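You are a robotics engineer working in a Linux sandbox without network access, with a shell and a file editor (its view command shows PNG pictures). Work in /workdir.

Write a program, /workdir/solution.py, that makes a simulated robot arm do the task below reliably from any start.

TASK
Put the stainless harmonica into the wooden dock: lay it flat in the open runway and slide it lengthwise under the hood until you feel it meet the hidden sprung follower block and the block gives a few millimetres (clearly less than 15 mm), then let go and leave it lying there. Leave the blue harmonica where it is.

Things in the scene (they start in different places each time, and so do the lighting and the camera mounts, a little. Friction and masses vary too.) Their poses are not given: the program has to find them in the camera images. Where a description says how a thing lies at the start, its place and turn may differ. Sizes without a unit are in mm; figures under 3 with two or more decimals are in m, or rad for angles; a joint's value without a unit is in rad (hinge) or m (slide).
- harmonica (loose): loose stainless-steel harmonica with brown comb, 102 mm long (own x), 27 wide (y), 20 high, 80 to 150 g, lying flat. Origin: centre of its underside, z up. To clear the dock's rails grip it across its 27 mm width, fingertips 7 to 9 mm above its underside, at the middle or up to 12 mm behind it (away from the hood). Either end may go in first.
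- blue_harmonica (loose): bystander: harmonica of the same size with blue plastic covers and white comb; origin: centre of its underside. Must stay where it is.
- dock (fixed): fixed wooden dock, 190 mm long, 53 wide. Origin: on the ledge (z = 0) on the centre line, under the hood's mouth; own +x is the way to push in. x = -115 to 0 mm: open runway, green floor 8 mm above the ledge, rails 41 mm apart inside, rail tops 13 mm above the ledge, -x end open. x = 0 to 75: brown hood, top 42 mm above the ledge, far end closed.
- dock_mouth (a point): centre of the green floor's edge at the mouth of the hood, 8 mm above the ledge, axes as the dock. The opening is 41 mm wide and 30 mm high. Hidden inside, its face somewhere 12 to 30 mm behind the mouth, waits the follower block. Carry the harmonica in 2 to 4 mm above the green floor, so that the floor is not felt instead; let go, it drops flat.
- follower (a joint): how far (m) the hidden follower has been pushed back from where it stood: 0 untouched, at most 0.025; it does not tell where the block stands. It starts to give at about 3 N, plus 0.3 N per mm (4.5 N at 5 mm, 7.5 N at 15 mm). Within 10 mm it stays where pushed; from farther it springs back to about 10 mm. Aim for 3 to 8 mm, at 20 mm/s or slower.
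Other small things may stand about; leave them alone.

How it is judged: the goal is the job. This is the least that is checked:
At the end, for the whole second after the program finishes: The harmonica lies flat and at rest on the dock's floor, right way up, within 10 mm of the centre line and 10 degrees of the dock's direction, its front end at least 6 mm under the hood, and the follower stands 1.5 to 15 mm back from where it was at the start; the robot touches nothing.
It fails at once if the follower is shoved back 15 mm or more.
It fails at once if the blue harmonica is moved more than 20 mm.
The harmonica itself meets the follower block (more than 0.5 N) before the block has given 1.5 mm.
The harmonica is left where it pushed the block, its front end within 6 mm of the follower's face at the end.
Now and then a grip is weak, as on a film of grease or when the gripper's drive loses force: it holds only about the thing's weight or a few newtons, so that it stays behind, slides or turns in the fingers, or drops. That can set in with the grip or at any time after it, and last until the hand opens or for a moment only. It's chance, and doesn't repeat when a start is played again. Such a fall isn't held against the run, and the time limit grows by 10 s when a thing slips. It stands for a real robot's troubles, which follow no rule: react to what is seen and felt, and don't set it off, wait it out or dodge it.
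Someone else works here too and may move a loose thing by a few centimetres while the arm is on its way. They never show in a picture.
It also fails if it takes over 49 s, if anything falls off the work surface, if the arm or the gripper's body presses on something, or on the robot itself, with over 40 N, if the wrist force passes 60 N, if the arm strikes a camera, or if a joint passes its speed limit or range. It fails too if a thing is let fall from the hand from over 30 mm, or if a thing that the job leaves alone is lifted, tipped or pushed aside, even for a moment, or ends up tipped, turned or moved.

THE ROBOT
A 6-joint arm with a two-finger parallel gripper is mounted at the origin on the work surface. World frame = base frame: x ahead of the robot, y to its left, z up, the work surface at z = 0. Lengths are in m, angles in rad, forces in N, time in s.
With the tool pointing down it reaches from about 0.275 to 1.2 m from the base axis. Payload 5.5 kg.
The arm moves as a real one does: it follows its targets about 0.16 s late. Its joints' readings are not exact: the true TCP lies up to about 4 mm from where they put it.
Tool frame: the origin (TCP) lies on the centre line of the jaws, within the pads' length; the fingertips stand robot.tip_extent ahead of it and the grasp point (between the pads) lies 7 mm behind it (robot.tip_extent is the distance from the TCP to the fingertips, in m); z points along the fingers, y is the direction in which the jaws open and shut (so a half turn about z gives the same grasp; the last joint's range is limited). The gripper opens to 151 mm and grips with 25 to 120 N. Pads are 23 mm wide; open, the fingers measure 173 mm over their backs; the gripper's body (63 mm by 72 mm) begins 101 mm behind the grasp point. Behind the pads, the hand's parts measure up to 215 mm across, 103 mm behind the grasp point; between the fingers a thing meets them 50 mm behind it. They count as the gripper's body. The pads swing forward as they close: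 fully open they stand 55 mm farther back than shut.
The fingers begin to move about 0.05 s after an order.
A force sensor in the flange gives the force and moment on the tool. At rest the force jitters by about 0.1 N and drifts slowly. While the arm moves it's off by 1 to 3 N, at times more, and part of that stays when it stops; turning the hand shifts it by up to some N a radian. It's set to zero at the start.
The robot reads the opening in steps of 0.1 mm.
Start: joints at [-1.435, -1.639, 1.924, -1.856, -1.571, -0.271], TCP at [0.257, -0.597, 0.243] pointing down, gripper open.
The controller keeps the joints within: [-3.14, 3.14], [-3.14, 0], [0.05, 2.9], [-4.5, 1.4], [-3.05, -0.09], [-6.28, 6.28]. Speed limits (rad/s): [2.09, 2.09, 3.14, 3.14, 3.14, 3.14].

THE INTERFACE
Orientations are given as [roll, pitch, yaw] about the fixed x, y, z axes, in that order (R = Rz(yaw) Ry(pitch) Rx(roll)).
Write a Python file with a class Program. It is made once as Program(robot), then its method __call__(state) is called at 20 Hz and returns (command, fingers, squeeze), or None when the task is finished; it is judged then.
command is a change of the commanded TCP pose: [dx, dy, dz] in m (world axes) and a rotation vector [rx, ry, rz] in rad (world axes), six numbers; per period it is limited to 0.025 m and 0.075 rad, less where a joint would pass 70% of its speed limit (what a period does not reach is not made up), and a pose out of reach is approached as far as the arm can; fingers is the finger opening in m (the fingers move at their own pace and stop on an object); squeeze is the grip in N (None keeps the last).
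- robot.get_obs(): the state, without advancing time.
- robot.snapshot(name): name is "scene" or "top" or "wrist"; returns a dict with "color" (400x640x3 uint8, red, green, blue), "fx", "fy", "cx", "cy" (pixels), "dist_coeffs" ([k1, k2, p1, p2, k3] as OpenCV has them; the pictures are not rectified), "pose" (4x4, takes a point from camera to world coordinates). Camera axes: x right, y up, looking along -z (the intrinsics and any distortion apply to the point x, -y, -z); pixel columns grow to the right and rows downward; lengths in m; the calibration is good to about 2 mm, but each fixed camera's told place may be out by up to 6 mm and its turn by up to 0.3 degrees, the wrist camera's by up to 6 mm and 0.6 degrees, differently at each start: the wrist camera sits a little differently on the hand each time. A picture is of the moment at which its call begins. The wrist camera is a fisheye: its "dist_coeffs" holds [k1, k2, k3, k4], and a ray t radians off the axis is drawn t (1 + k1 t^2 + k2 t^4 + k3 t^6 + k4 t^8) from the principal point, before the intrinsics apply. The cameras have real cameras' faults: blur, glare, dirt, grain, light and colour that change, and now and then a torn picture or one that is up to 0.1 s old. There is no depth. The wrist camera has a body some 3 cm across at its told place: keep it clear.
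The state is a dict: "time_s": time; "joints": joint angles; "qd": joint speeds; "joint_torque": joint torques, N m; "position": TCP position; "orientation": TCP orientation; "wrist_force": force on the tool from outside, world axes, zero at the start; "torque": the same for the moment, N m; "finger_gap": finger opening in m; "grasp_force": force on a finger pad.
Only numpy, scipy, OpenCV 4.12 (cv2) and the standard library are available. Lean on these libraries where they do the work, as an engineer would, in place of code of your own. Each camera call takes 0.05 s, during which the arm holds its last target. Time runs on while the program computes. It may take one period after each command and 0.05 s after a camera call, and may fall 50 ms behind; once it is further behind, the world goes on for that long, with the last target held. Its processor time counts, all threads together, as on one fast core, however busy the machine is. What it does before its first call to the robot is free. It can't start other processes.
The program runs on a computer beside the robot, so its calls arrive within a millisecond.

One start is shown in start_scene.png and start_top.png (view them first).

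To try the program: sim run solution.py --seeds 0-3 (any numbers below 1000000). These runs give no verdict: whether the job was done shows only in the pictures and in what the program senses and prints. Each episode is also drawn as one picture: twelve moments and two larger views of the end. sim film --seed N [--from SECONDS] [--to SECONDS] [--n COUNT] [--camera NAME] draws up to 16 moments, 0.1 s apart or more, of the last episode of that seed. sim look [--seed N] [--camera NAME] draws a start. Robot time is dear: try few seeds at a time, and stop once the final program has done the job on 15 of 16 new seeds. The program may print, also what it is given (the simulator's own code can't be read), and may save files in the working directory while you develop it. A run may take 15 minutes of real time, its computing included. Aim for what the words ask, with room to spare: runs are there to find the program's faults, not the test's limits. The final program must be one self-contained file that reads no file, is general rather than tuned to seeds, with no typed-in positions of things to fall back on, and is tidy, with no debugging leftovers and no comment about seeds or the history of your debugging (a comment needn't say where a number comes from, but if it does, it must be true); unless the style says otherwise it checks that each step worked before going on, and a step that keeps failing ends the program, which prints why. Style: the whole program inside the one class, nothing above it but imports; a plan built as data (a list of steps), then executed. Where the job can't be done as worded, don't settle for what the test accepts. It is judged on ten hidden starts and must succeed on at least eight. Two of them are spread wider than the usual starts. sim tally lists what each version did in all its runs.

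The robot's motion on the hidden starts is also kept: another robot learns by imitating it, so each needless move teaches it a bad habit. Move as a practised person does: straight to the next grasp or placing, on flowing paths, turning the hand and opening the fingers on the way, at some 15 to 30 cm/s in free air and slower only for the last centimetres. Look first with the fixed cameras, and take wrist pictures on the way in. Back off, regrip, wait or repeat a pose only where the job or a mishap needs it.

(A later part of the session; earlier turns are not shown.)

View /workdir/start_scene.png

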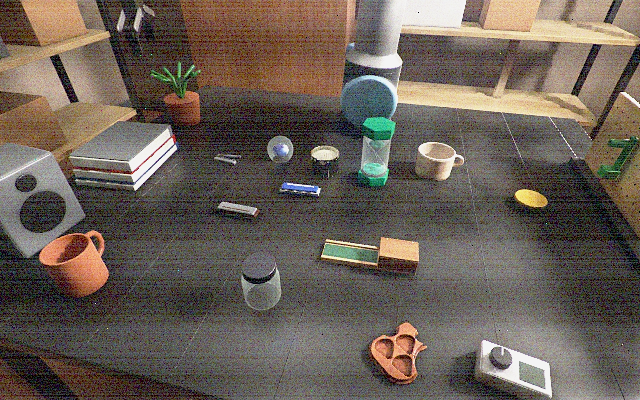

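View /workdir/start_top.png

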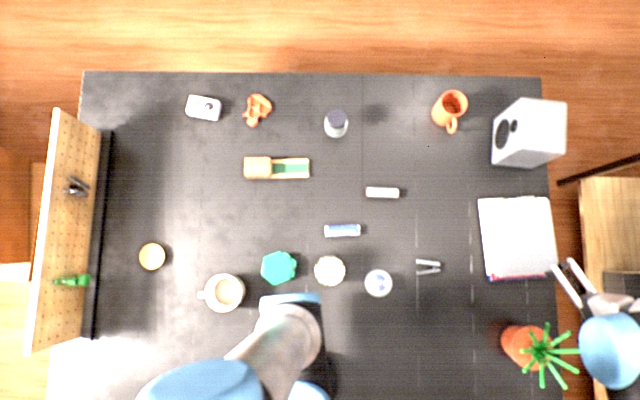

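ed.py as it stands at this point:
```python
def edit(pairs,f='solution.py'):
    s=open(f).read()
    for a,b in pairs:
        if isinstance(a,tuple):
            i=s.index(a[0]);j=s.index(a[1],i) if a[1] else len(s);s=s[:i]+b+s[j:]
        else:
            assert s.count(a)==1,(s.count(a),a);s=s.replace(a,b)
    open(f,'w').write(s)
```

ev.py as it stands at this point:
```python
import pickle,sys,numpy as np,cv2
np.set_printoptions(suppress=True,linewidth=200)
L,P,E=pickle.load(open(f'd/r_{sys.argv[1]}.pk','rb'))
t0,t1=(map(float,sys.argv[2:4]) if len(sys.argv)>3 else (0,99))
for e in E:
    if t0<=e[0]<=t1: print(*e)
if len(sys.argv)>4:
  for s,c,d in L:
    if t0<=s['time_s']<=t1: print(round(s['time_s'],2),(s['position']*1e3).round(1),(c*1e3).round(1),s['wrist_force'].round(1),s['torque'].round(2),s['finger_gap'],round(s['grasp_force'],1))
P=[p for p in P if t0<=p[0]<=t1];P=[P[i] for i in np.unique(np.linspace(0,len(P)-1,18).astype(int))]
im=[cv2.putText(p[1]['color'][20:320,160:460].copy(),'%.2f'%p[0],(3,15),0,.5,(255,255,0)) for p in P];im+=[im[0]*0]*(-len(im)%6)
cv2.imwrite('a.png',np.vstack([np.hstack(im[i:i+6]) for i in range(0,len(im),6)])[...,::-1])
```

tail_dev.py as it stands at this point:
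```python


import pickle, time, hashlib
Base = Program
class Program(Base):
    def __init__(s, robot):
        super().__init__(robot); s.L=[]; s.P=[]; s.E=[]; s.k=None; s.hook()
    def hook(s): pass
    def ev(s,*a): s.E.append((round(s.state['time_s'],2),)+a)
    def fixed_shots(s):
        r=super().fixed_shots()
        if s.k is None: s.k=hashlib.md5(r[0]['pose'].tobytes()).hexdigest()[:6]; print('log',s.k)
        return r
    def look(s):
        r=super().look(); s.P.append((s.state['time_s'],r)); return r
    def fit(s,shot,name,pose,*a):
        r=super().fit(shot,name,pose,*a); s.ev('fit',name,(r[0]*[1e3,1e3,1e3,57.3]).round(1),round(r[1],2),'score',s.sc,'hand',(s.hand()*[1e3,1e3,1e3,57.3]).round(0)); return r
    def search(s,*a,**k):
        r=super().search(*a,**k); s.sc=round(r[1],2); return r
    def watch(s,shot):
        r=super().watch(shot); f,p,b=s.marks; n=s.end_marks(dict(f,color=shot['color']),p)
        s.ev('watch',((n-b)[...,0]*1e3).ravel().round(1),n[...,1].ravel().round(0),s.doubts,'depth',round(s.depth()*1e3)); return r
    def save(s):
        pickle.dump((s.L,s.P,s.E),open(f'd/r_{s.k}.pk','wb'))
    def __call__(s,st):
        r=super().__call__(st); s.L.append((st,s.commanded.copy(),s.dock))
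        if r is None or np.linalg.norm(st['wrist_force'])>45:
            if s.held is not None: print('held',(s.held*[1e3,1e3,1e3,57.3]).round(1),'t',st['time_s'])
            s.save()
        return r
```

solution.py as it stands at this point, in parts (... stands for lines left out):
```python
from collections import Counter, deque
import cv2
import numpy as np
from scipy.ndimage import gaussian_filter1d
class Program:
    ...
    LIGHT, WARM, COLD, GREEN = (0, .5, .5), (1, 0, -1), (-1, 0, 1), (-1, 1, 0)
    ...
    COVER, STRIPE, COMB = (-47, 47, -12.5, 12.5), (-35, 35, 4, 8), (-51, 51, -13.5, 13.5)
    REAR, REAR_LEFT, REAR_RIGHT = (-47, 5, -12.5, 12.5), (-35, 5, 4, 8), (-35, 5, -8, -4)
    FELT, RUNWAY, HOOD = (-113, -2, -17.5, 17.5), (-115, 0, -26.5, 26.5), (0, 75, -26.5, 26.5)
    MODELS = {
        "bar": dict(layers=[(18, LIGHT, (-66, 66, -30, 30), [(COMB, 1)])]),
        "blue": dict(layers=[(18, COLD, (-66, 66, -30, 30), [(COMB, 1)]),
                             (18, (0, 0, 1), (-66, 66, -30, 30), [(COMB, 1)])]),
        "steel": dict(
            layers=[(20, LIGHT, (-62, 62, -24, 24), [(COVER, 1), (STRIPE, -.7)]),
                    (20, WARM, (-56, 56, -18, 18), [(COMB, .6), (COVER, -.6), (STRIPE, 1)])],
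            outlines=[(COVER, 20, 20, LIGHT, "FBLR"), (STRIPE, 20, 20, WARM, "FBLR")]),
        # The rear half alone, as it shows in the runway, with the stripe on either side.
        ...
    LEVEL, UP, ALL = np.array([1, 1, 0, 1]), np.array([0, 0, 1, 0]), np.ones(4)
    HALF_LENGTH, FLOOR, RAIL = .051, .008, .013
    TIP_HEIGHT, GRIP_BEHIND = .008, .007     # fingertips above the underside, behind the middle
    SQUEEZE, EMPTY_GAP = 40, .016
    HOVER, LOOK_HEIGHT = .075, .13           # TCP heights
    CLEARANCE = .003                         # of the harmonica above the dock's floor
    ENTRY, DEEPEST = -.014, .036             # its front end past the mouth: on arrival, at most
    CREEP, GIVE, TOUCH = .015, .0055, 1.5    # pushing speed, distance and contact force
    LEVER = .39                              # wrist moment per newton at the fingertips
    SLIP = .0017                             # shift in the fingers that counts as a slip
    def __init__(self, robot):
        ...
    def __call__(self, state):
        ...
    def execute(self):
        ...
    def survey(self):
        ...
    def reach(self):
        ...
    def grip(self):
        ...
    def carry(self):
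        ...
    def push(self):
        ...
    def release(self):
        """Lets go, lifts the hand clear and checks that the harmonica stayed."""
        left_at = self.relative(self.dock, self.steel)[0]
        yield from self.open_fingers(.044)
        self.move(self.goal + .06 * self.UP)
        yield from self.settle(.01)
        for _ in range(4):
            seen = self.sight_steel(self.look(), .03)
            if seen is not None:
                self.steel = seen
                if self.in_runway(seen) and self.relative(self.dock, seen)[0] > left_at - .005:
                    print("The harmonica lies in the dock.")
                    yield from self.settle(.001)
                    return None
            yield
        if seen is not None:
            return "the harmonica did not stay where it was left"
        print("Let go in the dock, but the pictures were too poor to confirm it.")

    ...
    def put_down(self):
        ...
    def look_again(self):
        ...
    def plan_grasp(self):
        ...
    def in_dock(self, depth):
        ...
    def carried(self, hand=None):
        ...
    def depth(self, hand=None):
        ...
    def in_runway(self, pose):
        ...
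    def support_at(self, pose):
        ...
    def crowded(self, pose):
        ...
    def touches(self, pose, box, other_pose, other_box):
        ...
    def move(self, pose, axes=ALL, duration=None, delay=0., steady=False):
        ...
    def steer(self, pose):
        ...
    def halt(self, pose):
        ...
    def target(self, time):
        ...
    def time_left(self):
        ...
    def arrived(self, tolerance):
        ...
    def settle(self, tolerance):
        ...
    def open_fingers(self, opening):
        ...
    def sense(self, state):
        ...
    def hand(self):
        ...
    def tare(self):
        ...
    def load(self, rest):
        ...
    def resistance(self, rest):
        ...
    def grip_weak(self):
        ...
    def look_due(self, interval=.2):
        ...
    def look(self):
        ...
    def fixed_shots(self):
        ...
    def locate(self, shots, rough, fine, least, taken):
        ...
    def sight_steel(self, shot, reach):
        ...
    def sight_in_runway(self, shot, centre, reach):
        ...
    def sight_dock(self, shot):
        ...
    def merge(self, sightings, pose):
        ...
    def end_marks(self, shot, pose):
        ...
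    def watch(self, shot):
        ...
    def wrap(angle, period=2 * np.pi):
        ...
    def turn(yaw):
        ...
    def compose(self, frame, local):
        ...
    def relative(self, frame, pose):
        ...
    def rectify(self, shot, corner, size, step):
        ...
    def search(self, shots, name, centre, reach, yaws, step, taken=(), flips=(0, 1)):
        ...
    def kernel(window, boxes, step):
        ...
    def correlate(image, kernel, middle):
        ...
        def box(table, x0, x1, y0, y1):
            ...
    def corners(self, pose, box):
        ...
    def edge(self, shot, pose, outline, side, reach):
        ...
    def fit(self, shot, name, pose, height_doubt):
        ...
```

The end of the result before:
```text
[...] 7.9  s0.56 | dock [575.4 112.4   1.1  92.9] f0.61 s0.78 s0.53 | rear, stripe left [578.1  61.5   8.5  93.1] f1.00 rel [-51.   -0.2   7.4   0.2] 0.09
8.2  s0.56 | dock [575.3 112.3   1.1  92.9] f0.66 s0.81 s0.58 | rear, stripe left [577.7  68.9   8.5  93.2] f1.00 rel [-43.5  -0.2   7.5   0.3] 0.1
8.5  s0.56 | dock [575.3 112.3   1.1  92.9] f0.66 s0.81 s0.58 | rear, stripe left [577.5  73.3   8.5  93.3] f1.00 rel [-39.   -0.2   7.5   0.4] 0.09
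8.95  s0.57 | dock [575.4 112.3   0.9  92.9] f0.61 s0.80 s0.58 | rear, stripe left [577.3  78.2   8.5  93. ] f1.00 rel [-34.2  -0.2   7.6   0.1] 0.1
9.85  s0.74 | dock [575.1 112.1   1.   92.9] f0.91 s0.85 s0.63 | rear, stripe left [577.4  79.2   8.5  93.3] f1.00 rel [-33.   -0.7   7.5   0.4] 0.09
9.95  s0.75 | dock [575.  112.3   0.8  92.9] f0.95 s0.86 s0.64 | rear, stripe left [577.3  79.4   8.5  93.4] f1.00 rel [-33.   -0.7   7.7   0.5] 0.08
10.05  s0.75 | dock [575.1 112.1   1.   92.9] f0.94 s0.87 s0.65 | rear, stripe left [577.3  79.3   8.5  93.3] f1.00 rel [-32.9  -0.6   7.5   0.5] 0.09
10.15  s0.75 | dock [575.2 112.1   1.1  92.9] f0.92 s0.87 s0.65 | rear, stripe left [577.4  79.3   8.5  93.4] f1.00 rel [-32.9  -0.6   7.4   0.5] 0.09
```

```bash
cd /workdir; rm -f d/r_af2b29.pk; python3 - <<'E'
from ed import edit
edit([("        pickle.dump((s.L,s.P,s.E),open(f'd/r_{s.k}.pk','wb'))","        pickle.dump((s.L,[],s.E),open(f'd/r_{s.k}.pk','wb'))\n        for i in range(0,len(s.P),30): pickle.dump(s.P[i:i+30],open(f'd/r_{s.k}.{i//30}.im','wb'))\n        open(f'd/r_{s.k}.n','w').write(str((len(s.P)+29)//30))")],'tail_dev.py')
edit([("t0,t1=(","P=sum([pickle.load(open(f'd/r_{sys.argv[1]}.{i}.im','rb')) for i in range(int(open(f'd/r_{sys.argv[1]}.n').read()))],[])\nt0,t1=(")],'ev.py')
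edit([("        yield from self.settle(.01)\n        for _ in range(4):","        yield from self.settle(.035)\n        for _ in range(4):")])
E
cat > tail_touch.py <<'E'


Dev = Program
class Program(Dev):
    def touch(s):
        for i in range(6): yield
        rest=s.tare(); z0=s.hand()[2]; g=s.goal.copy()
        s.move(s.goal-.016*s.UP,duration=3.2,steady=True)
        while s.load(rest)[2]<3 and not s.arrived(.0005): yield
        z=s.hand()[2]; s.halt(s.hand()); s.move(g); yield from s.settle(.0005)
        return z0,z
    def push(s):
        z0,z=yield from s.touch(); print('floor clearance %.1f'%((z0-z)*1e3))
        for i in range(4): yield
        return (yield from super().push())
    def release(s):
        r=yield from super().release()
        s.fingers=.027
        s.move(s.grasp+.05*s.UP); yield from s.settle(.005)
        s.move(s.grasp); yield from s.settle(.0005)
        z0,z=yield from s.touch(); print('tip height %.1f level %.1f'%((z0-z)*1e3,s.level*1e3))
        return r
E
cat solution.py tail_dev.py tail_touch.py > dev.py; sim run dev.py --seeds 4-7
```

```text
seed 4: ran (19.46 s, 0.06 s of it while the program computed)
  peaks (forces smoothed over 0.04 s; joint_speed as a share of its limit): {'wrist_N': 24.16, 'joint_speed': 0.31}
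  printed:
    log 2d3c23
    floor clearance 2.6
    Follower met 23 mm in and pushed 5.0 mm, at 4.4 N.
    The harmonica lies in the dock.
    tip height 8.9 level -3.9
    held [  7.6   1.7 -23.4   0.2] t 18.1583
seed 5: ran (17.31 s, 0.06 s of it while the program computed)
  peaks (forces smoothed over 0.04 s; joint_speed as a share of its limit): {'wrist_N': 16.19, 'joint_speed': 0.26}
  printed:
    log b3ad37
    floor clearance 0.5
    Follower met 13 mm in and pushed 5.0 mm, at 4.4 N.
    The harmonica lies in the dock.
    tip height 8.5 level -1.2
    held [  6.8  -0.1 -20.6  -0.1] t 16.0083
seed 6: ran (20.47 s, 0.07 s of it while the program computed)
  peaks (forces smoothed over 0.04 s; joint_speed as a share of its limit): {'wrist_N': 15.02, 'joint_speed': 0.34}
  printed:
    log a571a5
    floor clearance 3.2
    Follower met 28 mm in and pushed 4.6 mm, at 4.6 N.
    The harmonica lies in the dock.
    tip height 8.4 level 2.8
    held [  7.1  -0.1 -16.6  -0. ] t 19.175
seed 7: ran (20.5 s)
  peaks (forces smoothed over 0.04 s; joint_speed as a share of its limit): {'wrist_N': 12.42, 'joint_speed': 0.36}
  printed:
    log bb10a6
    floor clearance 2.7
    Follower met 17 mm in and pushed 5.0 mm, at 4.7 N.
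    The harmonica lies in the dock.
    tip height 8.7 level 1.1
    held [  8.1   2.9 -18.3  -0. ] t 19.2
seed 4 drawn, picture: /workdir/pics/film_50_4.png
seed 5 drawn, picture: /workdir/pics/film_50_5.png
seed 6 drawn, picture: /workdir/pics/film_50_6.png
seed 7 drawn, picture: /workdir/pics/film_50_7.png
4 run
```

```bash
cd /workdir; python3 ev.py b3ad37 2.9 8.3 x | cut -c1-130 | awk '/fit|watch/ || NR%1==0' | grep -v dock
```

View /workdir/a.png

```text
3.56 fit steel [ 550.4 -264.4   -1.2  173.6] 0.88 score 0.63 hand [ 544. -264.   19.   -6.]
3.76 watch [ 0.   0.2  0.  -0.2] [57. 12. 78. 22.] 0 depth -420
3.96 watch [0.  0.2 0.  0. ] [54. 11. 80. 22.] 0 depth -417
4.16 watch [ 0.2  0.   0.  -0.2] [57.  9. 84. 22.] 0 depth -397
4.36 watch [0.2 0.2 0.  0. ] [56.  9. 90. 23.] 0 depth -360
4.56 watch [ 0.5  0.5  0.  -0.2] [24. 10. 93. 24.] 0 depth -312
4.76 watch [ 0.5  0.2  0.  -0.2] [ 31.  18. 101.  24.] 0 depth -260
4.96 watch [ 0.   0.2  0.  -0.2] [ 73.  20. 110.  24.] 0 depth -207
5.16 watch [-0.2  0.2  0.  -0.2] [ 74.  18. 108.  24.] 0 depth -155
5.36 watch [-0.2  0.2  0.  -0.2] [ 63.  12. 102.  25.] 0 depth -112
5.56 watch [ 0.   0.   0.  -0.2] [30. 10. 94. 26.] 0 depth -62
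5.76 watch [0.2 0.5 0.  0. ] [19. 10. 91. 25.] 0 depth -40
5.96 watch [0.2 0.  0.  0. ] [17.  9. 88. 24.] 0 depth -28
6.16 watch [0.  0.2 0.  0. ] [20.  8. 88. 24.] 0 depth -17
6.36 watch [-0.2  0.2  0.   0. ] [22. 10. 86. 24.] 0 depth -14
7.61 watch [ 1.   1.8 -0.5 -0.8] [24.  9. 98. 25.] 0 depth -14
7.91 watch [ 1.   2.   0.  -0.8] [22.  9. 85. 25.] 0 depth -5
8.21 watch [-8.2  1.8  6.  -1. ] [17.  9. 24. 25.] 1 depth 5
2.91 [ 543.2 -263.4   31.7] [ 543.3 -263.2   19.6 -110.3] [-0.8 -2.4 -0.2] [-0.09  0.08  0.08] 0.056 0.0
2.96 [ 543.2 -263.3   27.6] [ 543.3 -263.2   19.  -110.5] [-0.  -2.1 -0.1] [-0.1   0.03  0.05] 0.056 0.0
3.01 [ 543.2 -263.2   24.5] [ 543.3 -263.2   19.  -110.5] [-0.7 -3.  -0.5] [-0.13  0.08  0.08] 0.056 0.0
3.06 [ 543.1 -263.1   22.2] [ 543.3 -263.2   19.  -110.5] [-1.1 -2.6 -0.4] [-0.12  0.06  0.07] 0.056 0.0
3.11 [ 543.1 -263.1   20.7] [ 543.3 -263.2   19.  -110.5] [-1.8 -2.1 -0.2] [-0.08  0.11  0.1 ] 0.056 0.0
3.16 [ 543.1 -263.1   19.9] [ 543.3 -263.2   19.  -110.5] [-1.2 -3.1  0.6] [-0.11  0.07  0.1 ] 0.056 0.0
3.21 [ 543.2 -263.1   19.4] [ 543.3 -263.2   19.  -110.5] [-1.3 -2.7  0.4] [-0.13  0.09  0.09] 0.056 0.0
3.26 [ 543.2 -263.2   19.2] [ 543.3 -263.2   19.  -110.5] [-1.7 -2.5  0.5] [-0.13  0.1   0.1 ] 0.049625 0.0
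3.31 [ 543.2 -263.2   19.1] [ 543.3 -263.2   19.  -110.5] [-1.6 -2.6  0.4] [-0.14  0.11  0.1 ] 0.04175 0.0
3.36 [ 543.3 -263.2   19. ] [ 543.3 -263.2   19.  -110.5] [-1.8 -2.5  0.4] [-0.14  0.11  0.13] 0.03375 0.0
3.41 [ 543.3 -263.2   19. ] [ 543.3 -263.2   19.  -110.5] [-7.8  2.4 27.9] [1.38 2.24 0.15] 0.026000000000000002 19.2
3.46 [ 543.6 -263.5   19.4] [ 543.3 -263.2   19.  -110.5] [-2.1 -2.6  4. ] [-0.15  0.32  0.1 ] 0.0245 41.3
3.51 [ 543.6 -263.5   19.4] [ 543.3 -263.2   20.  -110.5] [-2.  -2.4  5.9] [-0.06  0.27  0.1 ] 0.0245 41.6
3.61 [ 543.6 -263.6   19.4] [ 543.3 -263.2   22.7 -110.5] [-1.7 -2.6  4.9] [-0.18  0.13  0.11] 0.0245 41.6
3.66 [ 543.5 -263.4   19.5] [ 543.3 -263.2   26.8 -110.5] [-1.6 -2.5 -1.6] [-0.19  0.05  0.12] 0.0245 40.8
3.71 [ 543.2 -263.1   20.1] [ 543.5 -261.9   37.3 -104.9] [-1.  -2.2 -2. ] [-0.12  0.09  0.1 ] 0.0245 40.8
3.81 [ 543.2 -263.1   23.8] [ 543.8 -259.1   43.   -93.3] [-1.  -2.9 -2.5] [-0.24 -0.    0.09] 0.0245 40.8
3.86 [ 543.  -262.7   27. ] [ 544.3 -255.    48.3  -75.8] [-1.  -3.  -3.3] [-0.21  0.16  0.11] 0.0245 40.8
3.91 [ 543.2 -261.7   32. ] [ 545.9 -242.8   56.6  -24.4] [-1.  -3.1 -2.9] [-0.34  0.08  0.08] 0.0245 40.8
4.01 [ 544.1 -258.    42.2] [ 546.9 -234.9   58.6    8.8] [ 0.  -4.1 -1.3] [-0.46  0.05  0.09] 0.0245 40.8
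4.06 [ 544.5 -254.3   46.6] [ 548.1 -226.    59.    46.4] [-1.6 -4.1 -0.4] [-0.48  0.17  0.1 ] 0.0245 40.8
4.11 [ 545.4 -248.3   51. ] [ 550.3 -208.9   59.   118.4] [-2.5 -3.4 -0.3] [-0.36  0.12  0.12] 0.0245 40.8
4.21 [ 547.2 -234.8   56.6] [ 552.3 -193.7   59.   182.5] [-0.5 -4.1  0.2] [-0.37  0.1   0.09] 0.0245 40.8
4.26 [ 548.2 -227.4   57.8] [ 553.9 -181.4   59.   234.3] [-0.5 -3.5  0.3] [-0.61  0.13  0.1 ] 0.0245 40.8
4.31 [ 549.7 -217.1   58.4] [ 556.1 -164.3   59.   306.3] [-2.2 -4.3  0.7] [-0.41  0.07  0.11] 0.0245 40.8
4.41 [ 552.3 -195.    58.8] [ 558.3 -147.2   59.   378.3] [-0.4 -2.4 -0.1] [-0.15  0.09  0.11] 0.0245 40.8
4.46 [ 553.6 -185.4   58.9] [ 560.5 -130.1   59.   450.3] [-1.1 -3.   0.3] [-0.54  0.17  0.12] 0.0245 40.8
4.51 [ 555.3 -173.4   58.9] [ 562.7 -113.    59.   522.3] [-2.9 -4.5 -0.9] [-0.54  0.1   0.14] 0.0245 40.8
4.61 [ 558.6 -147.1   58.9] [564.9 -96.   59.  594.3] [-0.5 -1.9 -2.4] [-0.09  0.08  0.13] 0.0245 40.8
4.66 [ 560.  -136.    58.9] [567.1 -78.9  59.  666.3] [ 0.3 -5.5 -1.8] [-0.56  0.06  0.16] 0.0245 40.8
4.71 [ 561.8 -123.1   59. ] [569.3 -61.8  59.  738.3] [-1.7 -4.3 -1.1] [-0.48  0.12  0.16] 0.0245 40.8
4.81 [565.2 -96.2  58.9] [571.5 -44.7  59.  810.3] [-2.7 -3.2 -2.2] [-0.1   0.1   0.18] 0.0245 40.8
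4.86 [566.7 -84.9  58.9] [573.7 -27.6  59.  882.3] [-3.  -4.3 -0.1] [-0.54  0.12  0.19] 0.0245 40.8
4.91 [568.4 -72.   58.9] [575.9 -10.5  59.  954.3] [-1.9 -3.6 -3. ] [-0.5   0.09  0.17] 0.0245 40.8
5.01 [571.8 -45.   58.9] [ 578.1    6.6   59.  1026.3] [-1.3 -3.  -2.1] [-0.1   0.05  0.17] 0.0245 40.8
5.06 [573.3 -33.7  58.9] [ 580.4   23.6   59.  1098.3] [-0.8 -4.9 -0.9] [-0.56  0.07  0.18] 0.0245 40.8
5.11 [575.  -20.7  58.9] [ 582.6   40.8   59.  1170.3] [ 0.1 -4.  -1.1] [-0.52  0.05  0.19] 0.0245 40.8
5.21 [578.5   6.2  58.9] [ 585.1   58.1   59.  1242.3] [ 0.  -5.5  0.3] [-0.19  0.06  0.24] 0.0245 40.8
5.26 [579.9  17.5  58.9] [ 587.8   75.7   59.  1314.3] [ 0.4 -6.4 -0.9] [-0.56  0.05  0.2 ] 0.0245 40.8
5.31 [581.7  30.6  58.9] [ 590.8   93.5   59.  1386.3] [ 1.4 -7.6 -1.7] [-0.58 -0.    0.21] 0.0245 40.8
5.41 [585.6  57.8  59. ] [ 592.9  106.9   58.7 1439.7] [ 1.  -3.7 -1.6] [-0.18  0.    0.2 ] 0.0245 40.8
5.46 [587.3  69.4  58.9] [ 593.4  111.2   58.  1453. ] [ 0.2 -4.9 -3.1] [-0.48  0.03  0.22] 0.0245 40.8
5.51 [589.3  81.8  58.8] [ 593.9  117.3   55.4 1461.3] [-0.3 -4.1 -0.4] [-0.12 -0.05  0.25] 0.0245 40.8
5.61 [592.1 101.   58.4] [ 594.2  120.    53.6 1461. ] [ 1.2 -3.7 -2. ] [-0.02 -0.06  0.22] 0.0245 40.8
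5.66 [592.8 106.9  57.7] [ 594.5  123.2   51.6 1460.9] [-0.1 -5.1 -1.3] [-0.17 -0.07  0.21] 0.0245 40.8
5.71 [593.4 111.9  56.5] [ 595.   129.8   47.1 1460.1] [ 1.2 -5.4  0.5] [-0.26 -0.1   0.25] 0.0245 40.8
5.81 [594.  119.2  53.4] [ 595.2  133.2   44.7 1459. ] [ 0.1 -6.7  0.3] [-0.42  0.04  0.24] 0.0245 40.8
5.86 [594.4 122.3  51.7] [ 595.4  136.3   42.3 1457.7] [ 0.8 -5.9  1. ] [-0.38 -0.06  0.2 ] 0.0245 40.8
5.91 [594.7 126.   49.4] [ 595.5  141.3   37.8 1454.3] [ 0.2 -5.2 -0. ] [-0.3  -0.07  0.2 ] 0.0245 40.8
6.01 [595.  132.5  44.9] [ 595.4  142.7   35.8 1451.7] [ 0.4 -5.5 -1. ] [-0.29  0.03  0.19] 0.0245 40.8
6.06 [595.2 135.2  42.8] [ 595.2  143.3   34.  1449.1] [ 1.9 -6.  -0.5] [-0.35 -0.13  0.25] 0.0245 40.8
6.11 [595.3 138.   40.4] [ 594.9  143.3   31.4 1445.1] [ 0.6 -4.8 -1.4] [-0.25 -0.04  0.22] 0.0245 40.8
6.21 [595.1 141.5  36.2] [ 594.8  143.2   30.7 1444.1] [ 0.3 -5.1 -1.1] [-0.24  0.03  0.22] 0.0245 40.8
6.26 [595.1 142.3  34.7] [ 594.8  143.    30.4 1443.7] [ 0.8 -4.8 -1.2] [-0.24 -0.07  0.19] 0.0245 40.8
6.31 [594.9 142.8  33.2] [ 594.7  142.8   30.4 1443. ] [ 0.3 -5.1 -1.4] [-0.28 -0.04  0.2 ] 0.0245 40.8
6.41 [594.7 143.   31.2] [ 594.6  142.7   30.4 1442.9] [ 0.7 -5.  -0.9] [-0.28  0.    0.19] 0.0245 40.8
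6.46 [594.6 143.   30.8] [ 594.6  142.7   30.4 1442.8] [ 1.1 -4.3 -0.9] [-0.25 -0.03  0.18] 0.02625 12.1
6.51 [594.6 142.8  30.6] [ 594.6  142.6   30.4 1442.8] [ 0.8 -4.8  0.5] [-0.23  0.05  0.17] 0.0265 7.7
6.56 [594.6 142.8  30.5] [ 594.5  142.6   30.4 1442.8] [ 0.6 -4.8  1.3] [-0.17  0.05  0.19] 0.0265 7.3
6.61 [594.6 142.8  30.5] [ 594.5  142.6   30.4 1442.8] [ 0.9 -4.4  0.7] [-0.14 -0.04  0.18] 0.0265 7.2
6.66 [594.6 142.7  30.5] [ 594.5  142.6   30.2 1442.8] [ 1.4 -4.6  1. ] [-0.15 -0.07  0.2 ] 0.0265 7.2
6.71 [594.6 142.7  30.5] [ 594.5  142.6   29.9 1442.8] [ 1.4 -4.6  1.1] [-0.16 -0.1   0.2 ] 0.0265 7.2
6.76 [594.6 142.6  30.4] [ 594.5  142.6   29.7 1442.8] [ 1.1 -5.1  1. ] [-0.22 -0.05  0.22] 0.0265 7.2
6.81 [594.6 142.6  30.3] [ 594.5  142.6   29.4 1442.8] [ 1.1 -4.9  1.5] [-0.28 -0.03  0.22] 0.0265 7.2
6.86 [594.6 142.6  30.1] [ 594.5  142.6   29.2 1442.8] [ 1.  -4.8  0.9] [-0.29 -0.09  0.2 ] 0.0265 7.2
6.91 [594.6 142.6  29.9] [ 594.5  142.6   28.9 1442.8] [ 1.2 -5.   0.8] [-0.29 -0.08  0.19] 0.0265 7.2
6.96 [594.6 142.6  29.7] [ 594.5  142.6   28.7 1442.8] [ 1.1 -4.7  1. ] [-0.28 -0.08  0.2 ] 0.0265 7.2
7.01 [595.2 142.5  30. ] [ 595.2  142.5   30.  1442.8] [-1.7 -5.  10.7] [-0.34  0.83  0.18] 0.02425 42.2
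7.06 [595.3 142.5  29.9] [ 595.   142.6   30.1 1442.8] [-4.2 -5.  17.3] [-0.26  1.75  0.19] 0.02425 43.1
7.11 [595.4 142.5  30. ] [ 594.9  142.6   30.2 1442.8] [-2.3 -5.   9.7] [-0.27  0.97  0.19] 0.02425 42.3
7.16 [595.4 142.5  30.1] [ 594.7  142.6   30.3 1442.8] [ 1.1 -5.1  2.1] [-0.25 -0.42  0.21] 0.02425 41.3
7.21 [595.2 142.5  30.1] [ 594.6  142.6   30.4 1442.8] [ 0.3 -5.3  0.7] [-0.32 -0.22  0.19] 0.02425 41.2
7.26 [595.  142.5  30.2] [ 594.5  142.6   30.4 1442.8] [ 0.4 -5.8 -0.5] [-0.33 -0.09  0.19] 0.02425 41.0
7.31 [594.8 142.6  30.2] [ 594.5  142.6   30.4 1442.8] [-0.1 -5.6 -1.4] [-0.32 -0.03  0.21] 0.02425 41.0
7.36 [594.6 142.6  30.2] [ 594.5  142.6   30.4 1442.8] [ 0.2 -5.3 -1.3] [-0.29 -0.01  0.18] 0.02425 41.0
7.41 [594.5 142.6  30.3] [ 594.5  142.6   30.4 1442.8] [ 0.2 -5.6 -1.3] [-0.31 -0.02  0.21] 0.02425 41.0
7.46 [594.5 142.6  30.3] [ 594.5  142.6   30.4 1442.8] [ 0.2 -5.5 -1.4] [-0.32 -0.    0.2 ] 0.02425 41.0
7.51 [594.5 142.6  30.3] [ 594.7  143.5   30.4 1442.8] [ 0.2 -5.3 -1.3] [-0.32 -0.03  0.19] 0.02425 41.0
7.56 [594.4 142.6  30.3] [ 595.1  146.6   30.4 1442.8] [ 0.5 -5.6 -1.3] [-0.32 -0.02  0.22] 0.02425 41.0
7.66 [594.5 143.1  30.3] [ 595.3  148.6   30.4 1442.8] [ 0.3 -5.9 -1.4] [-0.39 -0.05  0.2 ] 0.02425 41.0
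7.71 [594.6 143.9  30.3] [ 595.6  150.7   30.4 1442.8] [ 0.1 -6.6 -1.3] [-0.43 -0.01  0.22] 0.02425 41.0
7.76 [594.8 145.4  30.3] [ 595.9  152.9   30.4 1442.8] [ 0.7 -5.5 -1.1] [-0.38 -0.02  0.2 ] 0.02425 41.0
7.81 [595.  147.1  30.3] [ 596.2  155.1   30.4 1442.8] [ 0.3 -5.3 -1.3] [-0.33 -0.04  0.2 ] 0.02425 41.0
7.86 [595.3 149.   30.3] [ 596.7  159.2   30.4 1442.8] [ 0.7 -6.  -1.7] [-0.34 -0.05  0.22] 0.02425 41.0
7.96 [595.8 152.8  30.4] [ 596.9  160.9   30.4 1442.8] [ 0.3 -5.4 -1.4] [-0.32 -0.03  0.19] 0.02425 41.0
8.01 [596.  154.7  30.3] [ 597.1  162.3   30.4 1442.8] [ 1.2 -5.2 -1. ] [-0.36 -0.05  0.2 ] 0.02425 41.0
8.06 [596.3 156.8  30.3] [ 597.2  163.3   30.4 1442.8] [ 1.1 -4.9 -0.8] [-0.31 -0.04  0.22] 0.02425 41.0
8.11 [596.6 158.8  30.4] [ 597.3  164.    30.4 1442.8] [ 1.  -4.8 -0.9] [-0.23 -0.02  0.17] 0.02425 41.0
8.16 [596.8 160.5  30.3] [ 597.5  165.5   30.4 1442.8] [ 0.7 -5.1 -0.7] [-0.27 -0.03  0.22] 0.02425 41.0
8.26 [597.1 162.8  30.4] [ 597.7  167.    30.4 1442.8] [ 0.8 -4.7 -1.1] [-0.3  -0.05  0.21] 0.02425 41.0
```

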